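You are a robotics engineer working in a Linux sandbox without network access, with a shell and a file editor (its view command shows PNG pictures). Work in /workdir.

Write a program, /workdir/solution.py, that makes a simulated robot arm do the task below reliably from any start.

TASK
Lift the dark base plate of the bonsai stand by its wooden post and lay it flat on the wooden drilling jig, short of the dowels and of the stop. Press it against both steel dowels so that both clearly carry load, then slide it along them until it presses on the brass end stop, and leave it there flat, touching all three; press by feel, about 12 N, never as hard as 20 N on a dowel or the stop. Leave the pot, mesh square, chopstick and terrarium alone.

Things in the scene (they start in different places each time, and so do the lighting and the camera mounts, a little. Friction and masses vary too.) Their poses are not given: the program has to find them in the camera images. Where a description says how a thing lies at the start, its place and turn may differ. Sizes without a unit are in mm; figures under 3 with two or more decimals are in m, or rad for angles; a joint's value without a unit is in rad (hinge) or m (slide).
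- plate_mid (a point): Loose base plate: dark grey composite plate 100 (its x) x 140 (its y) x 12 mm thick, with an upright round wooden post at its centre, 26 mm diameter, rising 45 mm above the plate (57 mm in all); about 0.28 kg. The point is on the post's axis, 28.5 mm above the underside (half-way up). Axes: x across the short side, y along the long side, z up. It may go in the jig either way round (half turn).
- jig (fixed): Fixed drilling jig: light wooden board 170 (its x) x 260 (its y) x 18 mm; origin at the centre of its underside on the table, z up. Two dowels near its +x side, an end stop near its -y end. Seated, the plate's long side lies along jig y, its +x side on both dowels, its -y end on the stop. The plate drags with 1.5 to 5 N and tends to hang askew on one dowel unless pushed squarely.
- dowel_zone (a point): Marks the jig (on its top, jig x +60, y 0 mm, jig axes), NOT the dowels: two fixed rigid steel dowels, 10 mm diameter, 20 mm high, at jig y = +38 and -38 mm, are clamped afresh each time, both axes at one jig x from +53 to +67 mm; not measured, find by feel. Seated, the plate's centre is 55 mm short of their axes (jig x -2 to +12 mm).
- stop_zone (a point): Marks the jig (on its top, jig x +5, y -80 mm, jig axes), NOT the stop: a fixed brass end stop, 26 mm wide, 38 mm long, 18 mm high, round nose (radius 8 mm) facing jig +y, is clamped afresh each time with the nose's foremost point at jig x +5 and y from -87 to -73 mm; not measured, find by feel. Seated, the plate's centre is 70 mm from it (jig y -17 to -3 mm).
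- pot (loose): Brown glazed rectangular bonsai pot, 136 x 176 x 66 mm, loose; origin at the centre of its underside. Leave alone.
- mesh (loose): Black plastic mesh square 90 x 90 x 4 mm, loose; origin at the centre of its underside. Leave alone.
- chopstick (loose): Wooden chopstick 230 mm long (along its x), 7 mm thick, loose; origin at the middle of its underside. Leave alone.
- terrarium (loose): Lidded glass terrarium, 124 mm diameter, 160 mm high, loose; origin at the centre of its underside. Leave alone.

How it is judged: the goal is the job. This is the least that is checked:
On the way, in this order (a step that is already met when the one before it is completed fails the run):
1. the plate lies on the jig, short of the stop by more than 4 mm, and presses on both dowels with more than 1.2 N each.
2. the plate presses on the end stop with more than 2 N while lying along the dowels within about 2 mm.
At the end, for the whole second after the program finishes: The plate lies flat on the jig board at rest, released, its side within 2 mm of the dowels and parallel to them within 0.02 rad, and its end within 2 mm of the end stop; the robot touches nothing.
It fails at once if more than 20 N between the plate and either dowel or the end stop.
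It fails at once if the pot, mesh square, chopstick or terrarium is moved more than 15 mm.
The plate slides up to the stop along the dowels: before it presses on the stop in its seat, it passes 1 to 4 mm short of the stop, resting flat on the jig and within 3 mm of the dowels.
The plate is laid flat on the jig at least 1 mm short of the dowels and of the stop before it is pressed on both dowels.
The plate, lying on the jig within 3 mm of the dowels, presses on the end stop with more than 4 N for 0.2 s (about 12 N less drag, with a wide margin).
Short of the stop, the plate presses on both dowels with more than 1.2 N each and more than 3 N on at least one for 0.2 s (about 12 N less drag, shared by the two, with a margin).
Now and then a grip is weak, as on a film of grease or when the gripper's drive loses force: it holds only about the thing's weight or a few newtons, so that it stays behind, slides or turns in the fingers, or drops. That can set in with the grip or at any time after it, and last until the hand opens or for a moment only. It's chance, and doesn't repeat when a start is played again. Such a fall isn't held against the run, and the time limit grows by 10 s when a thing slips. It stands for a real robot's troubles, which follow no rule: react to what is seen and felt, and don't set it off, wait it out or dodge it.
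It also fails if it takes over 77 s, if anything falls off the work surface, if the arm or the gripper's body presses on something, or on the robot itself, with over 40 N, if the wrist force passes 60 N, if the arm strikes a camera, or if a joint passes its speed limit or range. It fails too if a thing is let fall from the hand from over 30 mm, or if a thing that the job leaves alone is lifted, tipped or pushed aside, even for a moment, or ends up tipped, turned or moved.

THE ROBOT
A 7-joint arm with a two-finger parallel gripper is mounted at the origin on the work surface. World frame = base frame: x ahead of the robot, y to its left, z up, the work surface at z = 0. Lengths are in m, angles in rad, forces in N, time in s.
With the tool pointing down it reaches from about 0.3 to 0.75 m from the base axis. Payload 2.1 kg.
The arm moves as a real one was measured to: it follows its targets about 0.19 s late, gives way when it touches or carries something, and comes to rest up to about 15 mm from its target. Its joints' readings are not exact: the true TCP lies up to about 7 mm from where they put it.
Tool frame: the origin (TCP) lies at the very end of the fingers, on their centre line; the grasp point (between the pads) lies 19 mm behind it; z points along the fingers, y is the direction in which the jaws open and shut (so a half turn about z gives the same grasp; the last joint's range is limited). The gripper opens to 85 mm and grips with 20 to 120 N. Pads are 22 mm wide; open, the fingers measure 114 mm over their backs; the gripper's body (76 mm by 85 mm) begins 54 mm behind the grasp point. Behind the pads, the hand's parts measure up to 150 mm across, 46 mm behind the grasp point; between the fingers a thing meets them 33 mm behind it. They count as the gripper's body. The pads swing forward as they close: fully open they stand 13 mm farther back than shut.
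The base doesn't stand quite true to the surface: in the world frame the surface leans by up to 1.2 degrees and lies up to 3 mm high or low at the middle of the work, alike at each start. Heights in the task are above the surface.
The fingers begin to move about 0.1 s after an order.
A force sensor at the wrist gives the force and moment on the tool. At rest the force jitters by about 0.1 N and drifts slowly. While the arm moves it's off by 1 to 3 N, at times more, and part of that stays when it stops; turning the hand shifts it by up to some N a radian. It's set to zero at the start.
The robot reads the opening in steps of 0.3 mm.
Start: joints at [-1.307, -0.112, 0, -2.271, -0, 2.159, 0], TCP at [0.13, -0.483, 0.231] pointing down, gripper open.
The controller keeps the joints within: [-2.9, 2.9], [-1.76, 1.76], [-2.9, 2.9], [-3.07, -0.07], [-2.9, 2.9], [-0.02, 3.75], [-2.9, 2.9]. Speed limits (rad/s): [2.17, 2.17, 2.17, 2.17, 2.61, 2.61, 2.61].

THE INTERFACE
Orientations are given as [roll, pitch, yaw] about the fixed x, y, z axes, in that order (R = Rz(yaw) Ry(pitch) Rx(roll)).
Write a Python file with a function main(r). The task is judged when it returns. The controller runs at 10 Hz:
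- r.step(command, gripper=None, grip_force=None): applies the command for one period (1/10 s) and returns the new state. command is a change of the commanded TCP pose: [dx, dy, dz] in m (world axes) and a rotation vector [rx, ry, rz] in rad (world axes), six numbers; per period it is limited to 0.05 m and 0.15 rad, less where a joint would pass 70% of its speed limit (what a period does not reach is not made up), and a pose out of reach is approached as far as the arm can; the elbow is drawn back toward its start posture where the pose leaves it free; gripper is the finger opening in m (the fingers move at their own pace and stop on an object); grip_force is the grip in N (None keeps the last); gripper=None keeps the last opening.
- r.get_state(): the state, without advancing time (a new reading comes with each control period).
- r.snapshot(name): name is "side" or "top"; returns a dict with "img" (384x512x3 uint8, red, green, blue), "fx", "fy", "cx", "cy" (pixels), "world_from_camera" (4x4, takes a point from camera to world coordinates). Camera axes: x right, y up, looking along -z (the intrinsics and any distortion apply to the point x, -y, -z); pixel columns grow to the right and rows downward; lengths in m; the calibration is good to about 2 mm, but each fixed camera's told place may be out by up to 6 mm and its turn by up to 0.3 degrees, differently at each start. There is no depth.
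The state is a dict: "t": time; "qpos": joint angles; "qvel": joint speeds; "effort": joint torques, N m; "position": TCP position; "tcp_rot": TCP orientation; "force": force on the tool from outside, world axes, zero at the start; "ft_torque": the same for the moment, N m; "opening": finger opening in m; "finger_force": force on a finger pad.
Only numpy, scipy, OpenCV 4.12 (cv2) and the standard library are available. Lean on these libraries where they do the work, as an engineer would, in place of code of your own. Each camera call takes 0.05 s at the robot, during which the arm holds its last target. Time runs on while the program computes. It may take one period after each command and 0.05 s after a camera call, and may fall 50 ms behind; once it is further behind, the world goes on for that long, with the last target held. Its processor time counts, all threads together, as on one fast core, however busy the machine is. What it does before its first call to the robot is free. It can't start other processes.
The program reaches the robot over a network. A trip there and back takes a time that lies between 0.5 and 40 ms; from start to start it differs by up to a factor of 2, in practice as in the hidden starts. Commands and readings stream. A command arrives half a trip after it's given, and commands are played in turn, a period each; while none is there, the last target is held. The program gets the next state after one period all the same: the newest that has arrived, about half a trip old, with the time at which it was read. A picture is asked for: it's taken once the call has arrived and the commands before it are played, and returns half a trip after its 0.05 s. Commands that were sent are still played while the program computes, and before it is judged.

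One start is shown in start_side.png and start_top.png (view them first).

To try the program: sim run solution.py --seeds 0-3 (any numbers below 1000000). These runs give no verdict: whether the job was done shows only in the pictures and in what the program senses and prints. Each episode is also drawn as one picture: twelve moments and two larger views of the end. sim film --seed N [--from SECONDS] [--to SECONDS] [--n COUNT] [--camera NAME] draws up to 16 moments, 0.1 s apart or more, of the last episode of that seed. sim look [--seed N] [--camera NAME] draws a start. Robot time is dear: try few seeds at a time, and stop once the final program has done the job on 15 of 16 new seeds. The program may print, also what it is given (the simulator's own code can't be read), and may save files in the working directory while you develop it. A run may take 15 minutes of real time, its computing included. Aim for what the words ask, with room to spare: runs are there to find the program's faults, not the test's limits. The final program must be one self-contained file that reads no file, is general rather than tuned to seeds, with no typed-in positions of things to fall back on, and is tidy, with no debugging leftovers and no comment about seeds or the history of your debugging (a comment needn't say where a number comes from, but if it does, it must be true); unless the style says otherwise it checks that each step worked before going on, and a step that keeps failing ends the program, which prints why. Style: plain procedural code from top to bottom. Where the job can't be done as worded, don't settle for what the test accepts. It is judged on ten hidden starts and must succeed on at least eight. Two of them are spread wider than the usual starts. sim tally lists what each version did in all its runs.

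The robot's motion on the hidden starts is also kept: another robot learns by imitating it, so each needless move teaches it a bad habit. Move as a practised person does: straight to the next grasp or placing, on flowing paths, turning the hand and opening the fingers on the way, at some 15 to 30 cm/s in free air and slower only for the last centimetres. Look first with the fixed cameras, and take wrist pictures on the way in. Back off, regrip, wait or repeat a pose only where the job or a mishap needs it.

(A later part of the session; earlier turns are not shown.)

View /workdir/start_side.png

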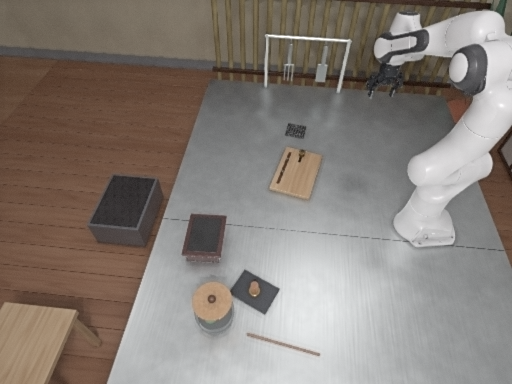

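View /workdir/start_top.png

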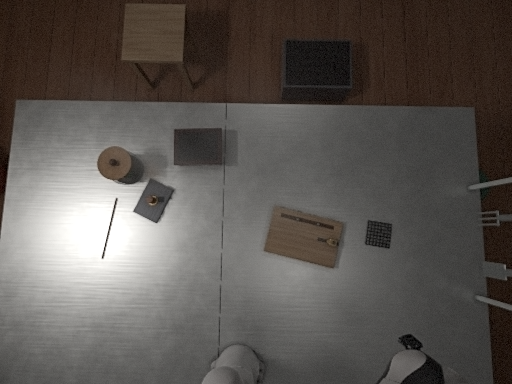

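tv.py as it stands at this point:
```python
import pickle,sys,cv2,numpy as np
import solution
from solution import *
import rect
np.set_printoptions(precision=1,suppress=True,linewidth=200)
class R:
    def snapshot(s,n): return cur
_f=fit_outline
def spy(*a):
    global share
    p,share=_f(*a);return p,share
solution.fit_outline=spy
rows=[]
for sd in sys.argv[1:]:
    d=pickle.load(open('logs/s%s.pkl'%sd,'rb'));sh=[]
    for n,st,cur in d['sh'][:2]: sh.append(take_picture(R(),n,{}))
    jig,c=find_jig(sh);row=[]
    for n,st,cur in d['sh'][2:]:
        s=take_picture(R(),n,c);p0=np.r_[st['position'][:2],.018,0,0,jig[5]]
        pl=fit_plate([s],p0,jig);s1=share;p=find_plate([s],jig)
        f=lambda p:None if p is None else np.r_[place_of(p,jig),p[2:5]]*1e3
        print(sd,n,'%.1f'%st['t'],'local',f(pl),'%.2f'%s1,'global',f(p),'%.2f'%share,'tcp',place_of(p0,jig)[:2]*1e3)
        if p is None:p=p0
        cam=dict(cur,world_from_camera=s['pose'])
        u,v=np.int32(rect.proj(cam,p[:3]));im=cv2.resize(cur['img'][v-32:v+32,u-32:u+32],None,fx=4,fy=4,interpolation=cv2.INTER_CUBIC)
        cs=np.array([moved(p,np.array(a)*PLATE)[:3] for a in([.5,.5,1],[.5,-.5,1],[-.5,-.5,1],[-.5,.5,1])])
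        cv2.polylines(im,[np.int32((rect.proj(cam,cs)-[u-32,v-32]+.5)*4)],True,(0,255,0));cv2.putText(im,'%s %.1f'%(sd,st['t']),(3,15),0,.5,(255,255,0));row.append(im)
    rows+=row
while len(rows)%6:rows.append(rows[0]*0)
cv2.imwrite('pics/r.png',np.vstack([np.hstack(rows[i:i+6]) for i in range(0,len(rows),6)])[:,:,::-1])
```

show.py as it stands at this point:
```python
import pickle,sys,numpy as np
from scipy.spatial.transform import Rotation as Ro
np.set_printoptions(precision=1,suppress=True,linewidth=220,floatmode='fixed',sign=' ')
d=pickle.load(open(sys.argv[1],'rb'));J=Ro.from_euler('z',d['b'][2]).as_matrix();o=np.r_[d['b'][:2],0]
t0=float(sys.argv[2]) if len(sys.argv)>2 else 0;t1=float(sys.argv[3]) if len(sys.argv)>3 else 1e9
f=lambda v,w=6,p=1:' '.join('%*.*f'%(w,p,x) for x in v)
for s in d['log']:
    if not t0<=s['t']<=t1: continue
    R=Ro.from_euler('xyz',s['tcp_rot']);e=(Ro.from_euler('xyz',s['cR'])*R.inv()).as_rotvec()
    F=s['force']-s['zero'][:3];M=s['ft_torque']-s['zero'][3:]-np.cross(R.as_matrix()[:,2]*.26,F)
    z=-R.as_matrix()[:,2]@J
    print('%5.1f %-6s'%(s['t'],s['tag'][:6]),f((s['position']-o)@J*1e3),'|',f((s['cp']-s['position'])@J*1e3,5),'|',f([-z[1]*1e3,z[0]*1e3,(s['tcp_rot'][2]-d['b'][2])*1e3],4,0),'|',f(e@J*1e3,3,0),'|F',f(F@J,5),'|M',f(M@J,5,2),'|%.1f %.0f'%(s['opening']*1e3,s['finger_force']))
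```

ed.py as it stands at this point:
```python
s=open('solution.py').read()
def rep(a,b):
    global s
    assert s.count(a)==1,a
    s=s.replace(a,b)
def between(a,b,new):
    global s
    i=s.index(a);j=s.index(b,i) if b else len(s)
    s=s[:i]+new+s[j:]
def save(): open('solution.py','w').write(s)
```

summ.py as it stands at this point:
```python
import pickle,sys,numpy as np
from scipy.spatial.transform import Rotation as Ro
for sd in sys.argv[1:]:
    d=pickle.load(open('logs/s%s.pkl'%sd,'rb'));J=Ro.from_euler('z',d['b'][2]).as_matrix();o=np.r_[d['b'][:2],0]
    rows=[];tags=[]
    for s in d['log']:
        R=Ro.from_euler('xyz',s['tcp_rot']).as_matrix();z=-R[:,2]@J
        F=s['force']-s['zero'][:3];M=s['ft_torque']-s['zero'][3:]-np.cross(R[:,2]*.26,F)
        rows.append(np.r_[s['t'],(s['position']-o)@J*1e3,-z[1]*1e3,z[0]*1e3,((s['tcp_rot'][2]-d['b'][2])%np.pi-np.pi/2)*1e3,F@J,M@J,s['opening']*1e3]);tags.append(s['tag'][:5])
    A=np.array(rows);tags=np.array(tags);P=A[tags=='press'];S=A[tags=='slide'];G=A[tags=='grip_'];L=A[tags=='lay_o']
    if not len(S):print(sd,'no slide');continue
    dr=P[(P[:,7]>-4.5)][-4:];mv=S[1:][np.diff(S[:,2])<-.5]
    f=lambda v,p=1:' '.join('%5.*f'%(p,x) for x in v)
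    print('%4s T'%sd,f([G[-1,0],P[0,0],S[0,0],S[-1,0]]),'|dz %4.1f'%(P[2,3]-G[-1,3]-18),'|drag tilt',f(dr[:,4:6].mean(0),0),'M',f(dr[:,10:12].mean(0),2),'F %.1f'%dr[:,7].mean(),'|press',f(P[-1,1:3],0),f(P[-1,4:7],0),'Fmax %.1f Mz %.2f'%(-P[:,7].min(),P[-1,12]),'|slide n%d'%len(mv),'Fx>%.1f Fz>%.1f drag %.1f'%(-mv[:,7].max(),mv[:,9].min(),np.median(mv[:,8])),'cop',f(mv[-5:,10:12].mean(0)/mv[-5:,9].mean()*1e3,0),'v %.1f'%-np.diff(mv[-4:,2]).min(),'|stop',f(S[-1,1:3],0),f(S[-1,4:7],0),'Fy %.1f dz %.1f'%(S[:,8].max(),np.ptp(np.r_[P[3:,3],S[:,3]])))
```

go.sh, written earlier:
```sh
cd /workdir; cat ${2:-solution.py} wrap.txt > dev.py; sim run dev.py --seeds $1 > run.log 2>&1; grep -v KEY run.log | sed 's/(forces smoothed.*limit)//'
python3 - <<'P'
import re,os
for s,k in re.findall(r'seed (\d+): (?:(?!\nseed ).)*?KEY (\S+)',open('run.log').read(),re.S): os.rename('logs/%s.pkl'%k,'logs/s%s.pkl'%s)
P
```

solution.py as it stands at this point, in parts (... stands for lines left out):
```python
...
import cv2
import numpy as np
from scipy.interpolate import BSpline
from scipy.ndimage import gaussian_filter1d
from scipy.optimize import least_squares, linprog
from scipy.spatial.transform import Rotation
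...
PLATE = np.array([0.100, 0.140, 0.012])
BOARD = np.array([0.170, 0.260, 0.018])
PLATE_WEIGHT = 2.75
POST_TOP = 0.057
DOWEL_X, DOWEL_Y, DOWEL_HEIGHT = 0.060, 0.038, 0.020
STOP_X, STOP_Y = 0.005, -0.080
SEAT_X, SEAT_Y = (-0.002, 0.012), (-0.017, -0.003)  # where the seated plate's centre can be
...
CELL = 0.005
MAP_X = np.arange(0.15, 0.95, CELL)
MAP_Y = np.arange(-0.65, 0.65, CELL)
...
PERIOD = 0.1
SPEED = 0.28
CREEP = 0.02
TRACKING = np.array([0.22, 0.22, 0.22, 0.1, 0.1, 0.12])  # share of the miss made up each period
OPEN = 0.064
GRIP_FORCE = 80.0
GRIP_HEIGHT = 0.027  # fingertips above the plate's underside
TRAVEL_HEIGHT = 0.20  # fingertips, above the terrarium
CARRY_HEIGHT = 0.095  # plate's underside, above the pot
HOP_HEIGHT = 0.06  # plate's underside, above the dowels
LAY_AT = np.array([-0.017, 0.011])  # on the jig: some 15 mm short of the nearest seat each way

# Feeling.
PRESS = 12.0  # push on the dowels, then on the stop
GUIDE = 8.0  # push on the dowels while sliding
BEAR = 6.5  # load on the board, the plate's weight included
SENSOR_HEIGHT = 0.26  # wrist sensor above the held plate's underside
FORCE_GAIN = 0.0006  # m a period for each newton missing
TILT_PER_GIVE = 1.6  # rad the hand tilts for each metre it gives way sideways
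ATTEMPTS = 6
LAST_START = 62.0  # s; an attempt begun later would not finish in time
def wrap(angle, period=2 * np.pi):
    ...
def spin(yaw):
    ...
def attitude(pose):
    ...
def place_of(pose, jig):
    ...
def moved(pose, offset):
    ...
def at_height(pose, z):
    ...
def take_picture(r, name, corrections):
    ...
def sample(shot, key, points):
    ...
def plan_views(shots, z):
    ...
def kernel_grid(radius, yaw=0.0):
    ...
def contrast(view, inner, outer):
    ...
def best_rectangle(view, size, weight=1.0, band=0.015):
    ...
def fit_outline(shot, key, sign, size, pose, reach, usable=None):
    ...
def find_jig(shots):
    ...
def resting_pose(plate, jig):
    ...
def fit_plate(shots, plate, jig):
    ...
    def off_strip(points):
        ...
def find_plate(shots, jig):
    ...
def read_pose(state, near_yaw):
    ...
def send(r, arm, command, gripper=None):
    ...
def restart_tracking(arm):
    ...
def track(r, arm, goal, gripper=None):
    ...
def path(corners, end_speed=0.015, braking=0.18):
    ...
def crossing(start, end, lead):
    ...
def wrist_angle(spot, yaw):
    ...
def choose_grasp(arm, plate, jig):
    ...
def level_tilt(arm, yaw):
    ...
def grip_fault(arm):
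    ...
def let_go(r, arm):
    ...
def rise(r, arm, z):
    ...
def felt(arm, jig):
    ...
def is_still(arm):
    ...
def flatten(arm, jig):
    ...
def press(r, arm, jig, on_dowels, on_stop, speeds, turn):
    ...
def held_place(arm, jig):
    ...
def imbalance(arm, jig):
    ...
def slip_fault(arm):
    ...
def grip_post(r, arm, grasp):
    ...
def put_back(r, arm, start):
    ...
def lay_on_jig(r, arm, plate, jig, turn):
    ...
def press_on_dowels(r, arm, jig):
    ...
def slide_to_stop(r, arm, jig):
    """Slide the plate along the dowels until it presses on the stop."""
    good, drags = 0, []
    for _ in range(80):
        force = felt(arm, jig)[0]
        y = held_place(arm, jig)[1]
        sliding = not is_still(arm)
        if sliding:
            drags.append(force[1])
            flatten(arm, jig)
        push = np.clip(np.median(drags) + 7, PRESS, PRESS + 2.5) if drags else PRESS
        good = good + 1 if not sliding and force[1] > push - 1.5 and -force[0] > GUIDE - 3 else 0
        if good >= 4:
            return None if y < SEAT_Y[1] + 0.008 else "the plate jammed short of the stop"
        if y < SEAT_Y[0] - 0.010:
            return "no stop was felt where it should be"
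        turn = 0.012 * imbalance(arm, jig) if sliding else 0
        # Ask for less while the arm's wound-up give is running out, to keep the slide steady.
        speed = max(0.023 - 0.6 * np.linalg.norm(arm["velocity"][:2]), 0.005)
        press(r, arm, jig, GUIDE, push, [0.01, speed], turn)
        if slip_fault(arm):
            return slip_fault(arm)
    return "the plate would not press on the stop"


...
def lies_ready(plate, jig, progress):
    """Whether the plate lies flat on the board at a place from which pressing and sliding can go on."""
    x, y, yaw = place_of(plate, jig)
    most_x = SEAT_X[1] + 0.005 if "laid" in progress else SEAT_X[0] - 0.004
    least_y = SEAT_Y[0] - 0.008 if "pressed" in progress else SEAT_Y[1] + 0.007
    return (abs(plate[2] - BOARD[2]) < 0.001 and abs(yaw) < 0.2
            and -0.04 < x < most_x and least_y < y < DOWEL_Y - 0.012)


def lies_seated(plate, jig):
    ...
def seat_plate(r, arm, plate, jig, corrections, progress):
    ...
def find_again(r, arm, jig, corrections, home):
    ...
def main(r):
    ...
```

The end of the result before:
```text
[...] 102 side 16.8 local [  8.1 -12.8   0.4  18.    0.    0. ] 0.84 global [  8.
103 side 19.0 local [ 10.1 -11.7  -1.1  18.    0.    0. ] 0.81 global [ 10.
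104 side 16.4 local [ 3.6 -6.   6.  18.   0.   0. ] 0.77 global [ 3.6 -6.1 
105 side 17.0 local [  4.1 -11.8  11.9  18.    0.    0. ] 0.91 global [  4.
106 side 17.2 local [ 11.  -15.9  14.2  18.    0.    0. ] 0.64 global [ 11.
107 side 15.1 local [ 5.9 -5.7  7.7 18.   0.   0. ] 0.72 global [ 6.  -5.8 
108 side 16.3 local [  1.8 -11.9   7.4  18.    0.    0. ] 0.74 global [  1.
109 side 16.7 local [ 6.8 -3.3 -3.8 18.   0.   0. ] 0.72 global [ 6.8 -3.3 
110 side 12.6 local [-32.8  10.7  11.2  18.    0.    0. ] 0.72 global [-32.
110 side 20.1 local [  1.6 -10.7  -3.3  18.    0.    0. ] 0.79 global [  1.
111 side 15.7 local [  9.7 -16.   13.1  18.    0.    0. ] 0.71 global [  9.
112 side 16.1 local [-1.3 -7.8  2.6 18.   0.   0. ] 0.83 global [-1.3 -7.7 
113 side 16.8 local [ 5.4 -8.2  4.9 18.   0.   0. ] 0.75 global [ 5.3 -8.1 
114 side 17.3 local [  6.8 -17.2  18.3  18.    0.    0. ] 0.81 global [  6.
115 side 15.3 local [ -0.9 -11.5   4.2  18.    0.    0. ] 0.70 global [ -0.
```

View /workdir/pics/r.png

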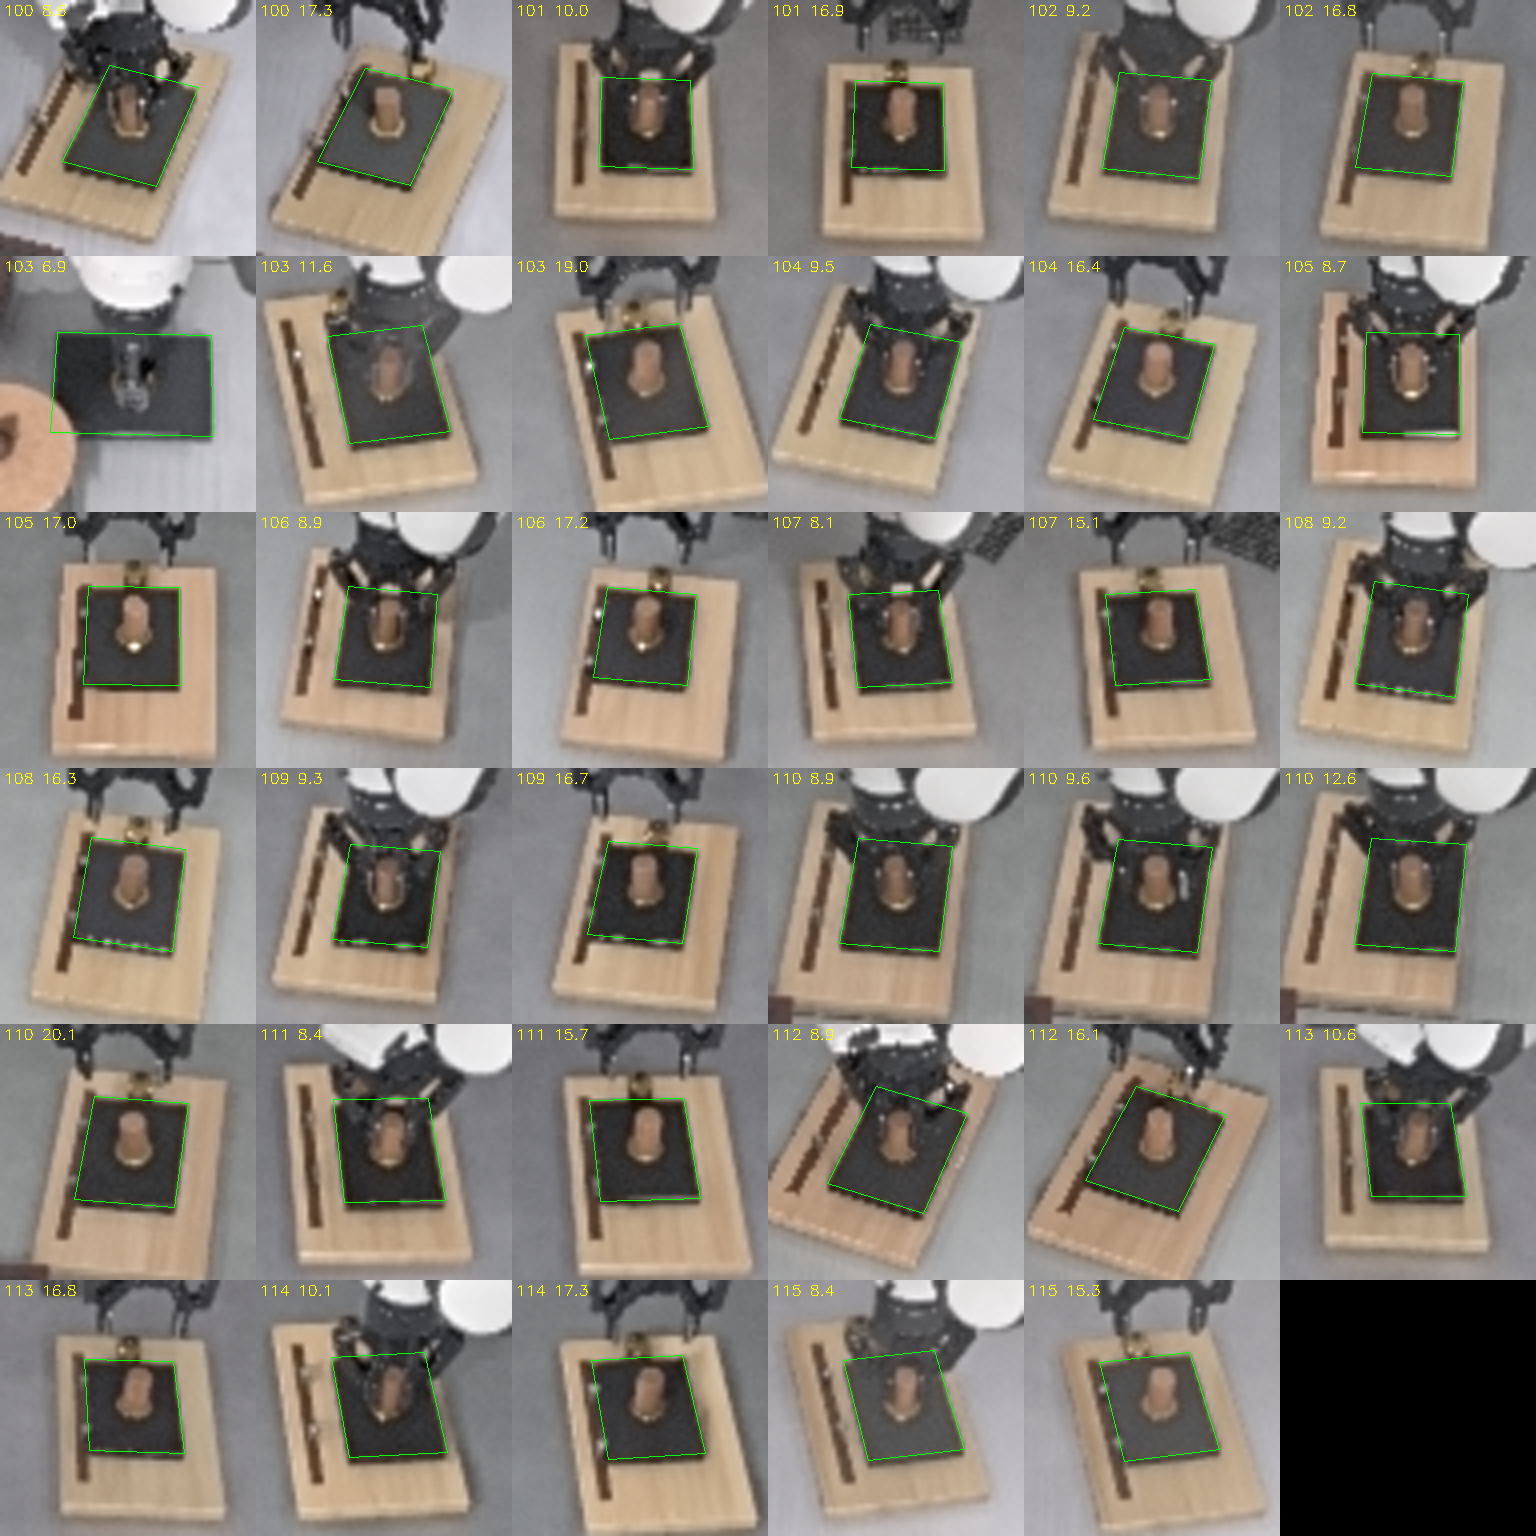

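```bash
cd /workdir; python3 tv.py 110; python3 show.py logs/s110.pkl 4.6 5.8; python3 show.py logs/s110.pkl 8 9; echo; python3 show.py logs/s112.pkl 10.8 13.4; echo; python3 show.py logs/s115.pkl 9.8 14.4; python3 tv.py `seq 100 115` | grep " side [0-9]\.\| side 1[01]\." | sed 's/global.*tcp/tcp/'
```

```text
110 side 8.9 local [-21.1   1.4  -4.6  18.    0.    0. ] 0.79 global [-21.2   1.5  -5.2  18.    0.    0. ] 0.79 tcp [-13.2  11.6]
110 side 9.6 local [-20.2   2.7 -15.2  18.    0.    0. ] 0.69 global [-20.2   2.5 -14.9  18.    0.    0. ] 0.76 tcp [-12.4  13. ]
110 side 12.6 local [-32.8  10.7  11.2  18.    0.    0. ] 0.72 global [-32.8  10.8   9.3  18.    0.    0. ] 0.72 tcp [-23.9  11.5]
110 side 20.1 local [  1.6 -10.7  -3.3  18.    0.    0. ] 0.79 global [  1.6 -10.7  -3.8  18.    0.    0. ] 0.79 tcp [ 12.5 -11.4]
  4.6 grip_p  -93.1  240.0   35.0 |  -2.3  -1.2  -9.7 |    6   11 -171 | -10 -17  -6 |F   0.3   2.2   0.4 |M -0.73  0.05  0.03 |64.1 0
  4.7 grip_p  -94.0  239.2   30.8 |  -2.4  -0.8  -5.9 |    3    9 -170 |  -8 -17  -7 |F   0.4   2.3  -0.2 |M -0.73  0.07  0.04 |64.1 0
  4.8 grip_p  -94.7  238.3   28.3 |  -2.3  -0.2  -3.6 |   -0    8 -169 |  -5 -16  -8 |F   0.6   2.4  -0.4 |M -0.77  0.16  0.03 |64.1 0
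  4.9 grip_p  -95.0  237.5   27.0 |  -2.6   0.5  -2.6 |   -3    6 -168 |  -1 -14 -10 |F   0.4   2.1   0.1 |M -0.70  0.10  0.03 |64.1 0
  5.0 grip_p  -94.9  237.0   26.2 |  -3.1   1.1  -1.8 |   -7    3 -167 |   2 -13 -11 |F   0.4   1.9   0.0 |M -0.61  0.09  0.03 |52.0 0
  5.1 grip_p  -94.6  237.0   25.6 |  -3.5   1.1  -1.3 |   -9    0 -166 |   4 -10 -12 |F  -0.3   0.1   3.4 |M  0.11 -0.09  0.02 |37.0 0
  5.2 grip_p  -93.9  237.6   26.1 |  -4.2   0.6  -1.7 |  -10   -3 -165 |   6  -6 -13 |F   2.1   0.3   2.9 |M -0.09  0.22  0.01 |24.2 79
  5.3 grip_p  -93.9  237.3   26.1 |  -4.2   0.9  -1.7 |  -12   -4 -167 |   7  -6 -11 |F  -1.3  -0.4   6.7 |M  0.35 -0.03  0.06 |24.2 79
  5.4 lay_on  -93.9  237.3   26.1 |  -4.2   0.8   1.6 |  -12   -4 -170 |   8  -6  -8 |F  -0.9  -0.5   5.7 |M  0.38 -0.03  0.06 |24.2 79
  5.5 lay_on  -93.9  237.4   26.2 |  -4.1   0.7   9.7 |  -13   -4 -173 |   8  -6  -4 |F  -0.2  -0.3   3.5 |M  0.23  0.08  0.03 |24.2 79
  5.6 lay_on  -93.9  237.6   26.6 |  -4.2   0.4  22.5 |  -12   -4 -178 |   8  -6   1 |F  -0.1  -0.1   0.2 |M  0.06  0.01 -0.00 |24.2 78
  5.7 lay_on  -92.6  238.4   29.5 |  -5.5  -0.4  38.3 |   -9   -7 -181 |   4  -2   5 |F   0.3  -0.1  -1.2 |M  0.04  0.17 -0.01 |24.2 78
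  8.0 lay_on  -21.7   11.4   72.0 |  11.7   2.4 -13.9 |   -9   29 -1568 |  15 -21 -24 |F  -1.0  -2.5   0.5 |M  0.82 -0.38 -0.05 |24.2 79
  8.1 lay_on  -20.9   11.8   62.5 |  11.9   2.0  -9.2 |   -9   28 -1570 |  16 -23 -22 |F  -0.6  -2.4   0.6 |M  0.81 -0.29 -0.04 |24.2 79
  8.2 lay_on  -19.7   12.0   55.4 |  11.6   1.5  -4.8 |   -9   27 -1571 |  16 -24 -21 |F  -0.8  -2.3   0.3 |M  0.78 -0.35 -0.04 |24.2 79
  8.3 lay_on  -18.5   12.0   50.6 |  11.0   1.3  -1.8 |   -8   24 -1571 |  15 -24 -20 |F  -0.7  -1.9   0.4 |M  0.69 -0.35 -0.04 |24.2 79
  8.4 lay_on  -17.3   11.9   47.9 |  10.1   1.2  -0.8 |   -6   22 -1572 |  14 -24 -18 |F  -1.3  -2.2   0.2 |M  0.74 -0.47 -0.04 |24.2 79
  8.5 lay_on  -16.3   11.7   46.5 |   9.2   1.2  -1.1 |   -5   19 -1572 |  13 -23 -17 |F  -1.5  -2.4   1.2 |M  0.80 -0.51 -0.04 |24.2 79
  8.6 lay_on  -15.4   11.6   46.1 |   8.1   1.1  -2.6 |   -4   15 -1573 |  11 -22 -15 |F  -1.3  -2.3   1.4 |M  0.81 -0.46 -0.03 |24.2 79
  8.7 lay_on  -14.6   11.6   45.8 |   6.9   1.0  -4.5 |   -2   12 -1574 |  10 -20 -14 |F  -1.6  -2.6   1.9 |M  0.93 -0.47 -0.02 |24.2 79
  8.8 lay_on  -13.7   11.6   45.4 |   5.5   0.9  -6.7 |   -1    9 -1574 |   8 -18 -12 |F  -1.7  -2.2   3.1 |M  0.87 -0.47  0.00 |24.2 79
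  9.0 let_go  -12.5   11.6   44.9 |   2.9   0.7  -4.5 |    1    4 -1575 |   4  -9  -9 |F  -0.9  -0.2   4.0 |M  0.25 -0.10  0.04 |24.2 79

 10.9 press_    3.9   13.6   44.6 |  24.7  -0.8 -10.8 |  -15   -1 1574 |  -8 -40  11 |F -10.8   0.1  11.2 |M -0.04 -0.06 -0.04 |24.2 81
 11.0 press_    4.0   13.6   44.6 |  25.4  -0.8 -10.8 |  -15   -1 1574 |  -7 -42  13 |F -11.1   0.3  11.2 |M -0.06 -0.10 -0.05 |24.2 81
 11.1 slide_    4.0   13.6   44.6 |  24.4  -3.1 -10.8 |  -15   -1 1574 |  -8 -43  13 |F -11.3   0.4  11.1 |M -0.07 -0.08 -0.05 |24.2 81
 11.2 slide_    4.0   13.6   44.6 |  23.4  -5.4 -10.8 |  -15   -1 1574 |  -9 -43  13 |F -11.4   0.5  11.1 |M -0.06 -0.11 -0.05 |24.2 81
 11.3 slide_    4.0   13.5   44.6 |  22.4  -7.6 -10.8 |  -15   -1 1575 | -11 -43  13 |F -11.3   1.0  11.3 |M -0.06 -0.05 -0.06 |24.2 81
 11.4 slide_    4.0   13.5   44.6 |  21.4  -9.8 -10.8 |  -15   -1 1575 | -13 -42  12 |F -11.7   1.9  11.4 |M -0.07 -0.11 -0.05 |24.2 81
 11.5 slide_    4.0   13.4   44.6 |  20.4 -12.0 -10.8 |  -16   -1 1575 | -16 -41  12 |F -11.8   2.7  11.3 |M -0.03 -0.07 -0.07 |24.2 81
 11.6 slide_    4.0   13.3   44.6 |  19.4 -14.2 -10.8 |  -16   -1 1576 | -18 -39  11 |F -11.9   3.3  11.7 |M  0.02 -0.05 -0.09 |24.2 81
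 11.7 slide_    4.0   13.2   44.5 |  18.4 -16.3 -10.8 |  -17   -1 1576 | -20 -38  11 |F -12.0   4.3  12.2 |M -0.02 -0.06 -0.10 |24.2 81
 11.8 slide_    4.0   12.8   44.5 |  17.4 -18.1 -10.7 |  -17   -1 1577 | -22 -37  10 |F -12.5   4.5  13.6 |M  0.06 -0.08 -0.11 |24.2 81
 11.9 slide_    3.9   12.0   44.4 |  16.4 -19.4  -9.7 |  -19   -1 1577 | -23 -36   9 |F -13.7   5.1  15.5 |M  0.08 -0.14 -0.10 |24.2 81
 12.0 slide_    3.9   11.2   44.4 |  15.4 -20.4  -8.7 |  -20   -1 1577 | -22 -35   9 |F -12.8   5.0  15.0 |M  0.14 -0.05 -0.09 |24.2 81
 12.1 slide_    3.9    9.7   44.4 |  14.5 -20.7  -7.7 |  -21   -1 1576 | -21 -34   9 |F -12.2   4.9  14.1 |M  0.16 -0.05 -0.04 |24.2 81
 12.2 slide_    3.9    7.8   44.4 |  13.5 -20.2  -6.7 |  -23   -1 1575 | -17 -33  10 |F -11.4   4.8  13.5 |M  0.19 -0.05  0.02 |24.2 81
 12.3 slide_    3.9    5.8   44.4 |  12.5 -19.4  -5.7 |  -24   -1 1573 | -12 -32  12 |F -10.7   4.2  12.1 |M  0.29 -0.05  0.08 |24.2 81
 12.4 slide_    3.8    4.1   44.4 |  11.5 -18.8  -4.7 |  -25   -1 1573 |  -8 -31  12 |F -10.2   4.5  11.2 |M  0.18 -0.13  0.07 |24.2 81
 12.5 slide_    3.8    2.0   44.4 |  10.5 -18.0  -3.7 |  -25   -0 1573 |  -4 -31  12 |F  -9.8   4.2  10.3 |M  0.20 -0.19  0.04 |24.2 81
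 12.6 slide_    3.8   -0.7   44.4 |   9.6 -16.3  -2.7 |  -25   -0 1574 |   1 -31  11 |F  -8.4   3.6   9.6 |M  0.28 -0.03  0.03 |24.2 81
 12.7 slide_    3.8   -3.7   44.4 |   9.3 -14.0  -1.7 |  -25    0 1574 |   6 -31   9 |F  -7.7   2.7   8.9 |M  0.43 -0.03  0.02 |24.2 80
 12.8 slide_    3.8   -6.8   44.4 |   9.5 -11.4  -0.7 |  -25    1 1575 |  12 -32   8 |F  -7.4   3.4   8.2 |M  0.19 -0.02  0.00 |24.2 80
 12.9 slide_    3.8   -9.6   44.5 |   9.9  -9.1   0.3 |  -25    1 1576 |  19 -33   6 |F  -7.4   3.6   7.8 |M  0.34 -0.00 -0.00 |24.2 80
 13.0 slide_    3.8   -9.6   44.5 |  10.2  -9.7   1.0 |  -22    1 1576 |  21 -34   3 |F  -6.6   4.0   6.6 |M  0.21 -0.06 -0.05 |24.2 80
 13.1 slide_    3.8   -9.6   44.5 |  11.1 -12.0   1.0 |  -17    1 1575 |  16 -35   4 |F  -6.2   5.0   6.3 |M -0.04 -0.01 -0.03 |24.2 80
 13.2 slide_    3.8   -9.6   44.5 |  12.0 -14.3   0.9 |  -14    2 1576 |   9 -37   3 |F  -6.3   6.0   6.4 |M -0.09  0.04 -0.05 |24.2 80
 13.3 slide_    3.8   -9.6   44.5 |  13.0 -16.6   0.8 |  -13    2 1576 |   3 -38   3 |F  -6.8   6.6   6.6 |M -0.11  0.01 -0.07 |24.2 80
 13.4 slide_    3.8   -9.6   44.5 |  13.8 -18.8   0.8 |  -13    2 1576 |  -3 -40   3 |F  -7.0   6.9   6.8 |M -0.11  0.03 -0.07 |24.2 80

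  9.9 press_   -0.3    8.3   40.7 |  20.8   0.3  -7.5 |    2  -11 -1570 |  10 -17  -1 |F -10.8   1.2  10.8 |M  0.02 -0.16  0.03 |24.5 71
 10.0 press_   -0.3    8.2   40.4 |  21.5   0.4  -7.2 |    2  -10 -1570 |   9 -20   1 |F -10.9   1.1  10.4 |M  0.01 -0.13  0.04 |24.5 71
 10.1 press_   -0.2    8.2   40.3 |  22.2   0.4  -7.1 |    2  -10 -1571 |   8 -23   3 |F -11.0   0.9  10.4 |M  0.03 -0.13  0.04 |24.5 71
 10.2 press_   -0.2    8.2   40.2 |  22.7   0.4  -7.0 |    3  -10 -1571 |   7 -25   5 |F -11.2   0.8  10.3 |M  0.03 -0.11  0.04 |24.5 71
 10.3 slide_   -0.2    8.2   40.1 |  21.7  -1.8  -6.9 |    3  -10 -1571 |   6 -25   5 |F -11.4   0.9  10.6 |M  0.04 -0.11  0.05 |24.5 71
 10.4 slide_   -0.2    8.1   40.1 |  20.7  -4.1  -6.9 |    3  -10 -1571 |   3 -25   6 |F -10.9   1.8  10.5 |M  0.02 -0.10  0.05 |24.5 71
 10.5 slide_   -0.3    8.1   40.1 |  19.8  -6.3  -6.9 |    3  -10 -1571 |   0 -25   6 |F -10.2   2.5   9.8 |M -0.04 -0.13  0.02 |24.5 71
 10.6 slide_   -0.3    8.0   40.0 |  18.8  -8.5  -6.8 |    3  -10 -1571 |  -3 -24   6 |F  -9.7   3.2   9.5 |M -0.01 -0.15  0.02 |24.5 71
 10.7 slide_   -0.3    7.8   39.9 |  17.8 -10.5  -6.6 |    3  -10 -1571 |  -6 -24   6 |F  -9.2   3.6   9.5 |M  0.02 -0.13  0.02 |24.5 71
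 10.8 slide_   -0.3    7.5   39.7 |  17.1 -12.4  -6.5 |    4  -10 -1572 | -10 -23   6 |F  -8.9   4.2   9.6 |M -0.01 -0.14  0.04 |24.5 71
 10.9 slide_   -0.4    6.9   39.6 |  16.6 -13.9  -6.4 |    3  -10 -1572 | -12 -22   7 |F  -8.8   4.1   9.0 |M  0.00 -0.14  0.04 |24.5 71
 11.0 slide_   -0.4    5.9   39.6 |  16.1 -14.8  -5.4 |    3  -10 -1573 | -15 -21   8 |F  -8.7   4.0   9.1 |M  0.01 -0.18  0.06 |24.5 71
 11.1 slide_   -0.4    4.5   39.6 |  15.7 -15.2  -4.4 |    3  -11 -1574 | -16 -21   9 |F  -8.2   3.8   8.2 |M -0.01 -0.10  0.06 |24.5 71
 11.2 slide_   -0.4    3.0   39.6 |  15.7 -15.2  -3.4 |    3  -11 -1575 | -16 -20  10 |F  -7.9   3.5   7.5 |M  0.02 -0.08  0.07 |24.5 71
 11.3 slide_   -0.4    1.5   39.6 |  15.7 -15.0  -2.8 |    2  -12 -1576 | -16 -20  11 |F  -7.7   3.3   6.8 |M  0.03 -0.04  0.08 |24.5 71
 11.4 slide_   -0.4   -0.1   39.6 |  15.9 -14.8  -2.6 |    2  -12 -1576 | -15 -19  11 |F  -7.7   3.3   6.7 |M  0.04 -0.04  0.07 |24.5 71
 11.5 slide_   -0.4   -1.6   39.6 |  16.1 -14.6  -2.4 |    2  -13 -1576 | -14 -19  12 |F  -7.9   3.7   6.9 |M -0.05 -0.02  0.06 |24.5 71
 11.6 slide_   -0.4   -3.2   39.5 |  16.1 -14.5  -2.2 |    1  -13 -1576 | -14 -18  11 |F  -8.0   3.3   6.6 |M  0.01 -0.06  0.06 |24.5 71
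 11.7 slide_   -0.4   -4.7   39.5 |  16.1 -14.4  -2.1 |    1  -14 -1576 | -13 -18  11 |F  -8.0   3.4   6.5 |M  0.02 -0.01  0.07 |24.5 71
 11.8 slide_   -0.4   -6.3   39.5 |  16.1 -14.2  -2.1 |    1  -14 -1577 | -12 -17  11 |F  -8.1   3.6   6.8 |M  0.01  0.02  0.06 |24.5 71
 11.9 slide_   -0.4   -7.8   39.5 |  16.1 -13.9  -1.9 |    0  -15 -1577 | -11 -16  10 |F  -8.0   3.4   6.9 |M  0.03  0.09  0.05 |24.5 71
 12.0 slide_   -0.4   -9.4   39.5 |  16.0 -13.7  -1.7 |    0  -15 -1577 |  -9 -15   9 |F  -8.0   3.3   6.9 |M  0.04  0.11  0.06 |24.5 71
 12.1 slide_   -0.4  -11.0   39.5 |  16.0 -13.4  -1.5 |   -0  -16 -1578 |  -8 -13   9 |F  -8.2   3.0   6.0 |M  0.08  0.06  0.05 |24.5 71
 12.2 slide_   -0.4  -12.6   39.5 |  15.9 -13.2  -1.8 |   -1  -16 -1579 |  -6 -11   9 |F  -8.1   3.1   6.3 |M  0.08  0.12  0.07 |24.5 71
 12.3 slide_   -0.4  -14.1   39.5 |  15.9 -13.1  -1.9 |   -0  -16 -1579 |  -5 -10   8 |F  -8.0   3.3   7.0 |M  0.04  0.11  0.08 |24.5 71
 12.4 slide_   -0.4  -15.2   39.5 |  15.9 -13.4  -1.5 |    0  -15 -1580 |  -5 -10   7 |F  -8.5   5.0   7.9 |M -0.08 -0.02  0.01 |24.5 71
 12.5 slide_   -0.4  -15.3   39.5 |  15.6 -14.9  -0.7 |    2  -12 -1580 |  -7 -12   5 |F  -8.2   5.2   6.6 |M -0.06 -0.10  0.00 |24.5 71
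 12.6 slide_   -0.4  -15.5   39.6 |  15.4 -17.0  -0.8 |    3  -11 -1580 | -11 -15   5 |F  -7.9   6.3   6.7 |M -0.07 -0.11  0.03 |24.5 71
 12.7 slide_   -0.4  -15.8   39.6 |  15.5 -18.9  -0.8 |    3  -10 -1581 | -15 -17   5 |F  -8.1   6.4   6.4 |M -0.05 -0.08  0.04 |24.5 71
 12.8 slide_   -0.4  -16.3   39.4 |  15.4 -20.5  -0.7 |    3  -10 -1582 | -18 -18   6 |F  -7.8   6.7   6.3 |M -0.03 -0.03  0.04 |24.5 72
 12.9 slide_   -0.5  -17.0   39.3 |  15.6 -21.8  -0.6 |    3  -10 -1583 | -21 -19   5 |F  -7.6   6.7   6.0 |M  0.01 -0.00  0.04 |24.5 72
 13.0 slide_   -0.5  -17.8   39.1 |  15.9 -22.8  -0.8 |    3  -10 -1585 | -24 -20   3 |F  -7.9   6.9   6.3 |M  0.00 -0.07  0.05 |24.5 72
 13.1 slide_   -0.5  -18.8   38.9 |  16.0 -23.6  -0.7 |    3  -10 -1586 | -26 -21   2 |F  -8.0   7.5   6.4 |M -0.09 -0.04  0.06 |24.5 73
 13.2 slide_   -0.5  -19.4   38.8 |  16.0 -24.8  -0.7 |    3  -10 -1587 | -27 -22  -0 |F  -8.5  10.9   8.8 |M -0.06 -0.08  0.07 |24.2 78
 13.3 slide_   -0.5  -19.4   38.8 |  15.7 -25.5   0.3 |    3  -10 -1587 | -29 -22  -5 |F  -8.8  10.5   8.7 |M -0.06 -0.10  0.06 |24.2 78
 13.4 slide_   -0.5  -19.4   38.8 |  15.2 -26.4   0.3 |    3  -10 -1587 | -32 -23  -5 |F  -8.8  10.7   8.9 |M -0.10 -0.10  0.06 |24.2 78
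 13.5 slide_   -0.6  -19.4   38.8 |  14.7 -27.2   0.3 |    3  -10 -1587 | -34 -23  -5 |F  -8.9  10.5   8.7 |M -0.05 -0.11  0.06 |24.2 78
 13.6 slide_   -0.6  -19.4   38.8 |  14.2 -28.0   0.3 |    3  -10 -1587 | -36 -22  -5 |F  -8.6  10.8   8.8 |M -0.08 -0.07  0.07 |24.2 78
 13.7 let_go   -0.6  -19.4   38.8 |  10.6 -21.0   0.2 |    3  -10 -1587 | -27 -17  -4 |F  -8.5  11.2   9.0 |M -0.05 -0.10  0.04 |24.2 78
 13.8 let_go   -0.6  -19.4   38.8 |   6.4 -12.6   0.2 |    3   -9 -1587 | -16 -10  -2 |F  -7.8  10.7   8.4 |M -0.06 -0.13  0.03 |24.2 78
 13.9 let_go   -0.7  -19.2   38.7 |   3.0  -5.8   0.1 |    3   -9 -1587 |  -7  -5  -1 |F  -6.5   7.4   7.7 |M -0.04 -0.13  0.01 |24.2 78
 14.0 let_go   -0.8  -19.1   38.6 |   0.9  -1.7   0.2 |    3   -9 -1587 |  -2  -2  -1 |F  -6.1   5.0   8.4 |M -0.06 -0.20  0.01 |24.2 78
 14.1 let_go   -0.8  -19.0   38.6 |   1.0  -1.8   0.2 |    3   -9 -1587 |  -2  -2  -1 |F  -5.2   3.3   7.8 |M -0.07 -0.20 -0.01 |24.2 78
 14.2 let_go   -0.8  -18.9   38.5 |   0.9  -1.9   0.3 |    4   -9 -1586 |  -2  -2  -1 |F   0.1   0.5   2.6 |M -0.11  0.05  0.00 |35.0 0
 14.3 let_go   -0.7  -18.9   38.5 |   0.9  -1.9   0.3 |    4   -9 -1586 |  -2  -2  -1 |F  -0.2   0.4   2.4 |M -0.08 -0.02  0.00 |50.0 0
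 14.4 rise     -0.7  -18.9   38.5 |   0.9  -1.9   3.0 |    4   -9 -1586 |  -2  -2  -1 |F  -0.1   0.2   2.4 |M -0.04 -0.00  0.00 |63.4 0
100 side 8.6 local [-20.6  10.8  11.9  18.    0.    0. ] 0.60 tcp [-16.1  11.9]
101 side 10.0 local [-13.6  10.9  -8.9  18.    0.    0. ] 0.73 tcp [-13.2   9.1]
102 side 9.2 local [-15.2  14.6  -7.5  18.    0.    0. ] 0.76 tcp [-15.8  11.7]
103 side 6.9 local [ 124.   261.6 -185.5    0.     0.     0. ] 0.41 tcp [110.3 274. ]
103 side 11.6 local [-19.6  13.6 -28.1  18.    0.    0. ] 0.69 tcp [-15.5  11.2]
104 side 9.5 local [-23.5   8.4  -4.1  18.    0.    0. ] 0.67 tcp [-14.   10.8]
105 side 8.7 local [-16.9  14.7   9.2  18.    0.    0. ] 0.70 tcp [-13.2  10.4]
106 side 8.9 local [-15.2  11.8  15.2  18.    0.    0. ] 0.75 tcp [-12.8   9.9]
107 side 8.1 local [-17.1  10.7  -5.8  18.    0.    0. ] 0.58 tcp [-14.    9.5]
108 side 9.2 local [-15.4   8.8  -9.   18.    0.    0. ] 0.71 tcp [-13.5  10.6]
109 side 9.3 local [-21.1  10.6   4.2  18.    0.    0. ] 0.60 tcp [-15.3  11.1]
110 side 8.9 local [-21.1   1.4  -4.6  18.    0.    0. ] 0.79 tcp [-13.2  11.6]
110 side 9.6 local [-20.2   2.7 -15.2  18.    0.    0. ] 0.69 tcp [-12.4  13. ]
111 side 8.4 local [-14.2   5.4   6.1  18.    0.    0. ] 0.52 tcp [-14.    9.3]
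112 side 8.9 local [-24.6  12.3  17.4  18.    0.    0. ] 0.75 tcp [-18.6  12.4]
113 side 10.6 local [-11.6   9.2  18.6  18.    0.    0. ] 0.58 tcp [-15.1   9.4]
114 side 10.1 local [-20.9   4.9  -0.7  18.    0.    0. ] 0.67 tcp [-15.    9.8]
115 side 8.4 local [-17.5  12.6  -7.5  18.    0.    0. ] 0.71 tcp [-15.5  11. ]
```

```bash
cd /workdir; python3 - <<'E'
from ed import *
rep("[-0.017, 0.011]","[-0.017, 0.013]")
rep("else SEAT_Y[1] + 0.007","else SEAT_Y[1] + 0.005")
rep("y < DOWEL_Y - 0.012)","y < DOWEL_Y - 0.011)")
rep("max(0.023 - 0.6 * np.linalg.norm(arm[\"velocity\"][:2]), 0.005)","max(0.024 - 0.75 * np.linalg.norm(arm[\"velocity\"][:2]), 0.001)")
save()
E
bash go.sh 200-207 | grep -v drawn; python3 summ.py `seq 200 207`
```

```text
seed 200: ran (18.24 s, 0.21 s of it while the program computed)
  peaks : {'wrist_N': 19.25, 'joint_speed': 0.36}
  printed:
    Done: the plate lies against both dowels and the stop.
seed 201: ran (16.47 s, 0.22 s of it while the program computed)
  peaks : {'wrist_N': 15.51, 'joint_speed': 0.5}
  printed:
    Done: the plate lies against both dowels and the stop.
seed 202: ran (17.35 s, 0.21 s of it while the program computed)
  peaks : {'wrist_N': 15.82, 'joint_speed': 0.34}
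  printed:
    Done: the plate lies against both dowels and the stop.
seed 203: ran (18.17 s, 0.22 s of it while the program computed)
  peaks : {'wrist_N': 17.28, 'joint_speed': 0.4}
  printed:
    Done: the plate lies against both dowels and the stop.
seed 204: ran (17.35 s, 0.22 s of it while the program computed)
  peaks : {'wrist_N': 16.27, 'joint_speed': 0.38}
  printed:
    Done: the plate lies against both dowels and the stop.
seed 205: ran (16.97 s, 0.2 s of it while the program computed)
  peaks : {'wrist_N': 15.89, 'joint_speed': 0.35}
  printed:
    Done: the plate lies against both dowels and the stop.
seed 206: ran (17.97 s, 0.2 s of it while the program computed)
  peaks : {'wrist_N': 14.93, 'joint_speed': 0.34}
  printed:
    Done: the plate lies against both dowels and the stop.
seed 207: ran (29.87 s, 0.75 s of it while the program computed)
  peaks : {'wrist_N': 15.17, 'joint_speed': 0.37}
  printed:
    Attempt 1 failed at 6.8 s: the grip lost its force.
    Attempt 2 failed at 11.7 s: the plate has sunk in the fingers.
    Attempt 3 failed at 14.4 s: the plate is not seen lying short of the dowels and the stop.
    Attempt 4 failed at 16.2 s: the plate is not seen lying short of the dowels and the stop.
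    Attempt 5 failed at 22.8 s: no dowels were felt where they should be.
    Attempt 6 failed at 26.8 s: the plate has sunk in the fingers.
    Stopped: out of attempts or time; last, the plate has sunk in the fingers.
8 run
 200 T   6.1   9.5  12.1  15.3 |dz -3.6 |drag tilt     0    -4 M  0.06 -0.08 F -2.8 |press    14    15     3     5   -12 Fmax 11.4 Mz -0.12 |slide n10 Fx>7.1 Fz>6.9 drag 4.3 cop    25   -17 v 2.9 |stop    13    -9     3     7   -11 Fy 13.4 dz 1.0
 201 T   4.9   8.0  10.6  13.5 |dz  1.5 |drag tilt   -19   -11 M -0.25  0.43 F -1.7 |press     8     8   -19    12   -13 Fmax 11.6 Mz -0.00 |slide n13 Fx>8.1 Fz>6.5 drag 3.2 cop    10    18 v 1.3 |stop     8   -10   -25    11   -15 Fy 11.6 dz 1.1
 202 T   5.1   9.0  11.5  14.4 |dz -3.6 |drag tilt   -17    -5 M  0.19  0.40 F -1.5 |press     2     9    -5     9     4 Fmax 12.4 Mz -0.11 |slide n14 Fx>7.3 Fz>6.6 drag 2.9 cop     4   -11 v 1.5 |stop     1   -11   -16     5     6 Fy 12.0 dz 0.4
 203 T   6.2  10.3  12.6  15.2 |dz -4.9 |drag tilt    -4    -9 M  0.17  0.14 F -1.4 |press    10    12     5     5   -12 Fmax 11.5 Mz -0.09 |slide n11 Fx>7.1 Fz>6.3 drag 3.0 cop     4   -14 v 1.6 |stop    10    -5    -4     5    -9 Fy 12.4 dz 0.8
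 204 T   5.6   9.2  11.2  14.4 |dz -3.0 |drag tilt   -10   -11 M  0.37  0.40 F -1.4 |press     2    13    -1     7    12 Fmax 11.4 Mz -0.14 |slide n15 Fx>6.0 Fz>5.5 drag 3.2 cop    -3   -13 v 1.3 |stop     2   -11    -2     4    14 Fy 13.1 dz 0.8
 205 T   5.1   8.7  10.7  14.0 |dz -3.2 |drag tilt   -10   -11 M  0.11  0.38 F -2.1 |press     6    13    -3    12     3 Fmax 12.1 Mz -0.10 |slide n15 Fx>6.2 Fz>6.3 drag 3.4 cop     9     2 v 1.4 |stop     6   -11    -9     4     3 Fy 12.4 dz 0.9
 206 T   5.8   9.5  12.0  15.0 |dz -2.3 |drag tilt     8    -8 M  0.13 -0.16 F -2.1 |press    15    16    13     1   -16 Fmax 11.8 Mz -0.11 |slide n14 Fx>7.1 Fz>6.3 drag 2.9 cop    -6    -6 v 1.5 |stop    15    -5     8    -4   -16 Fy 11.8 dz 1.0
207 no slide
```

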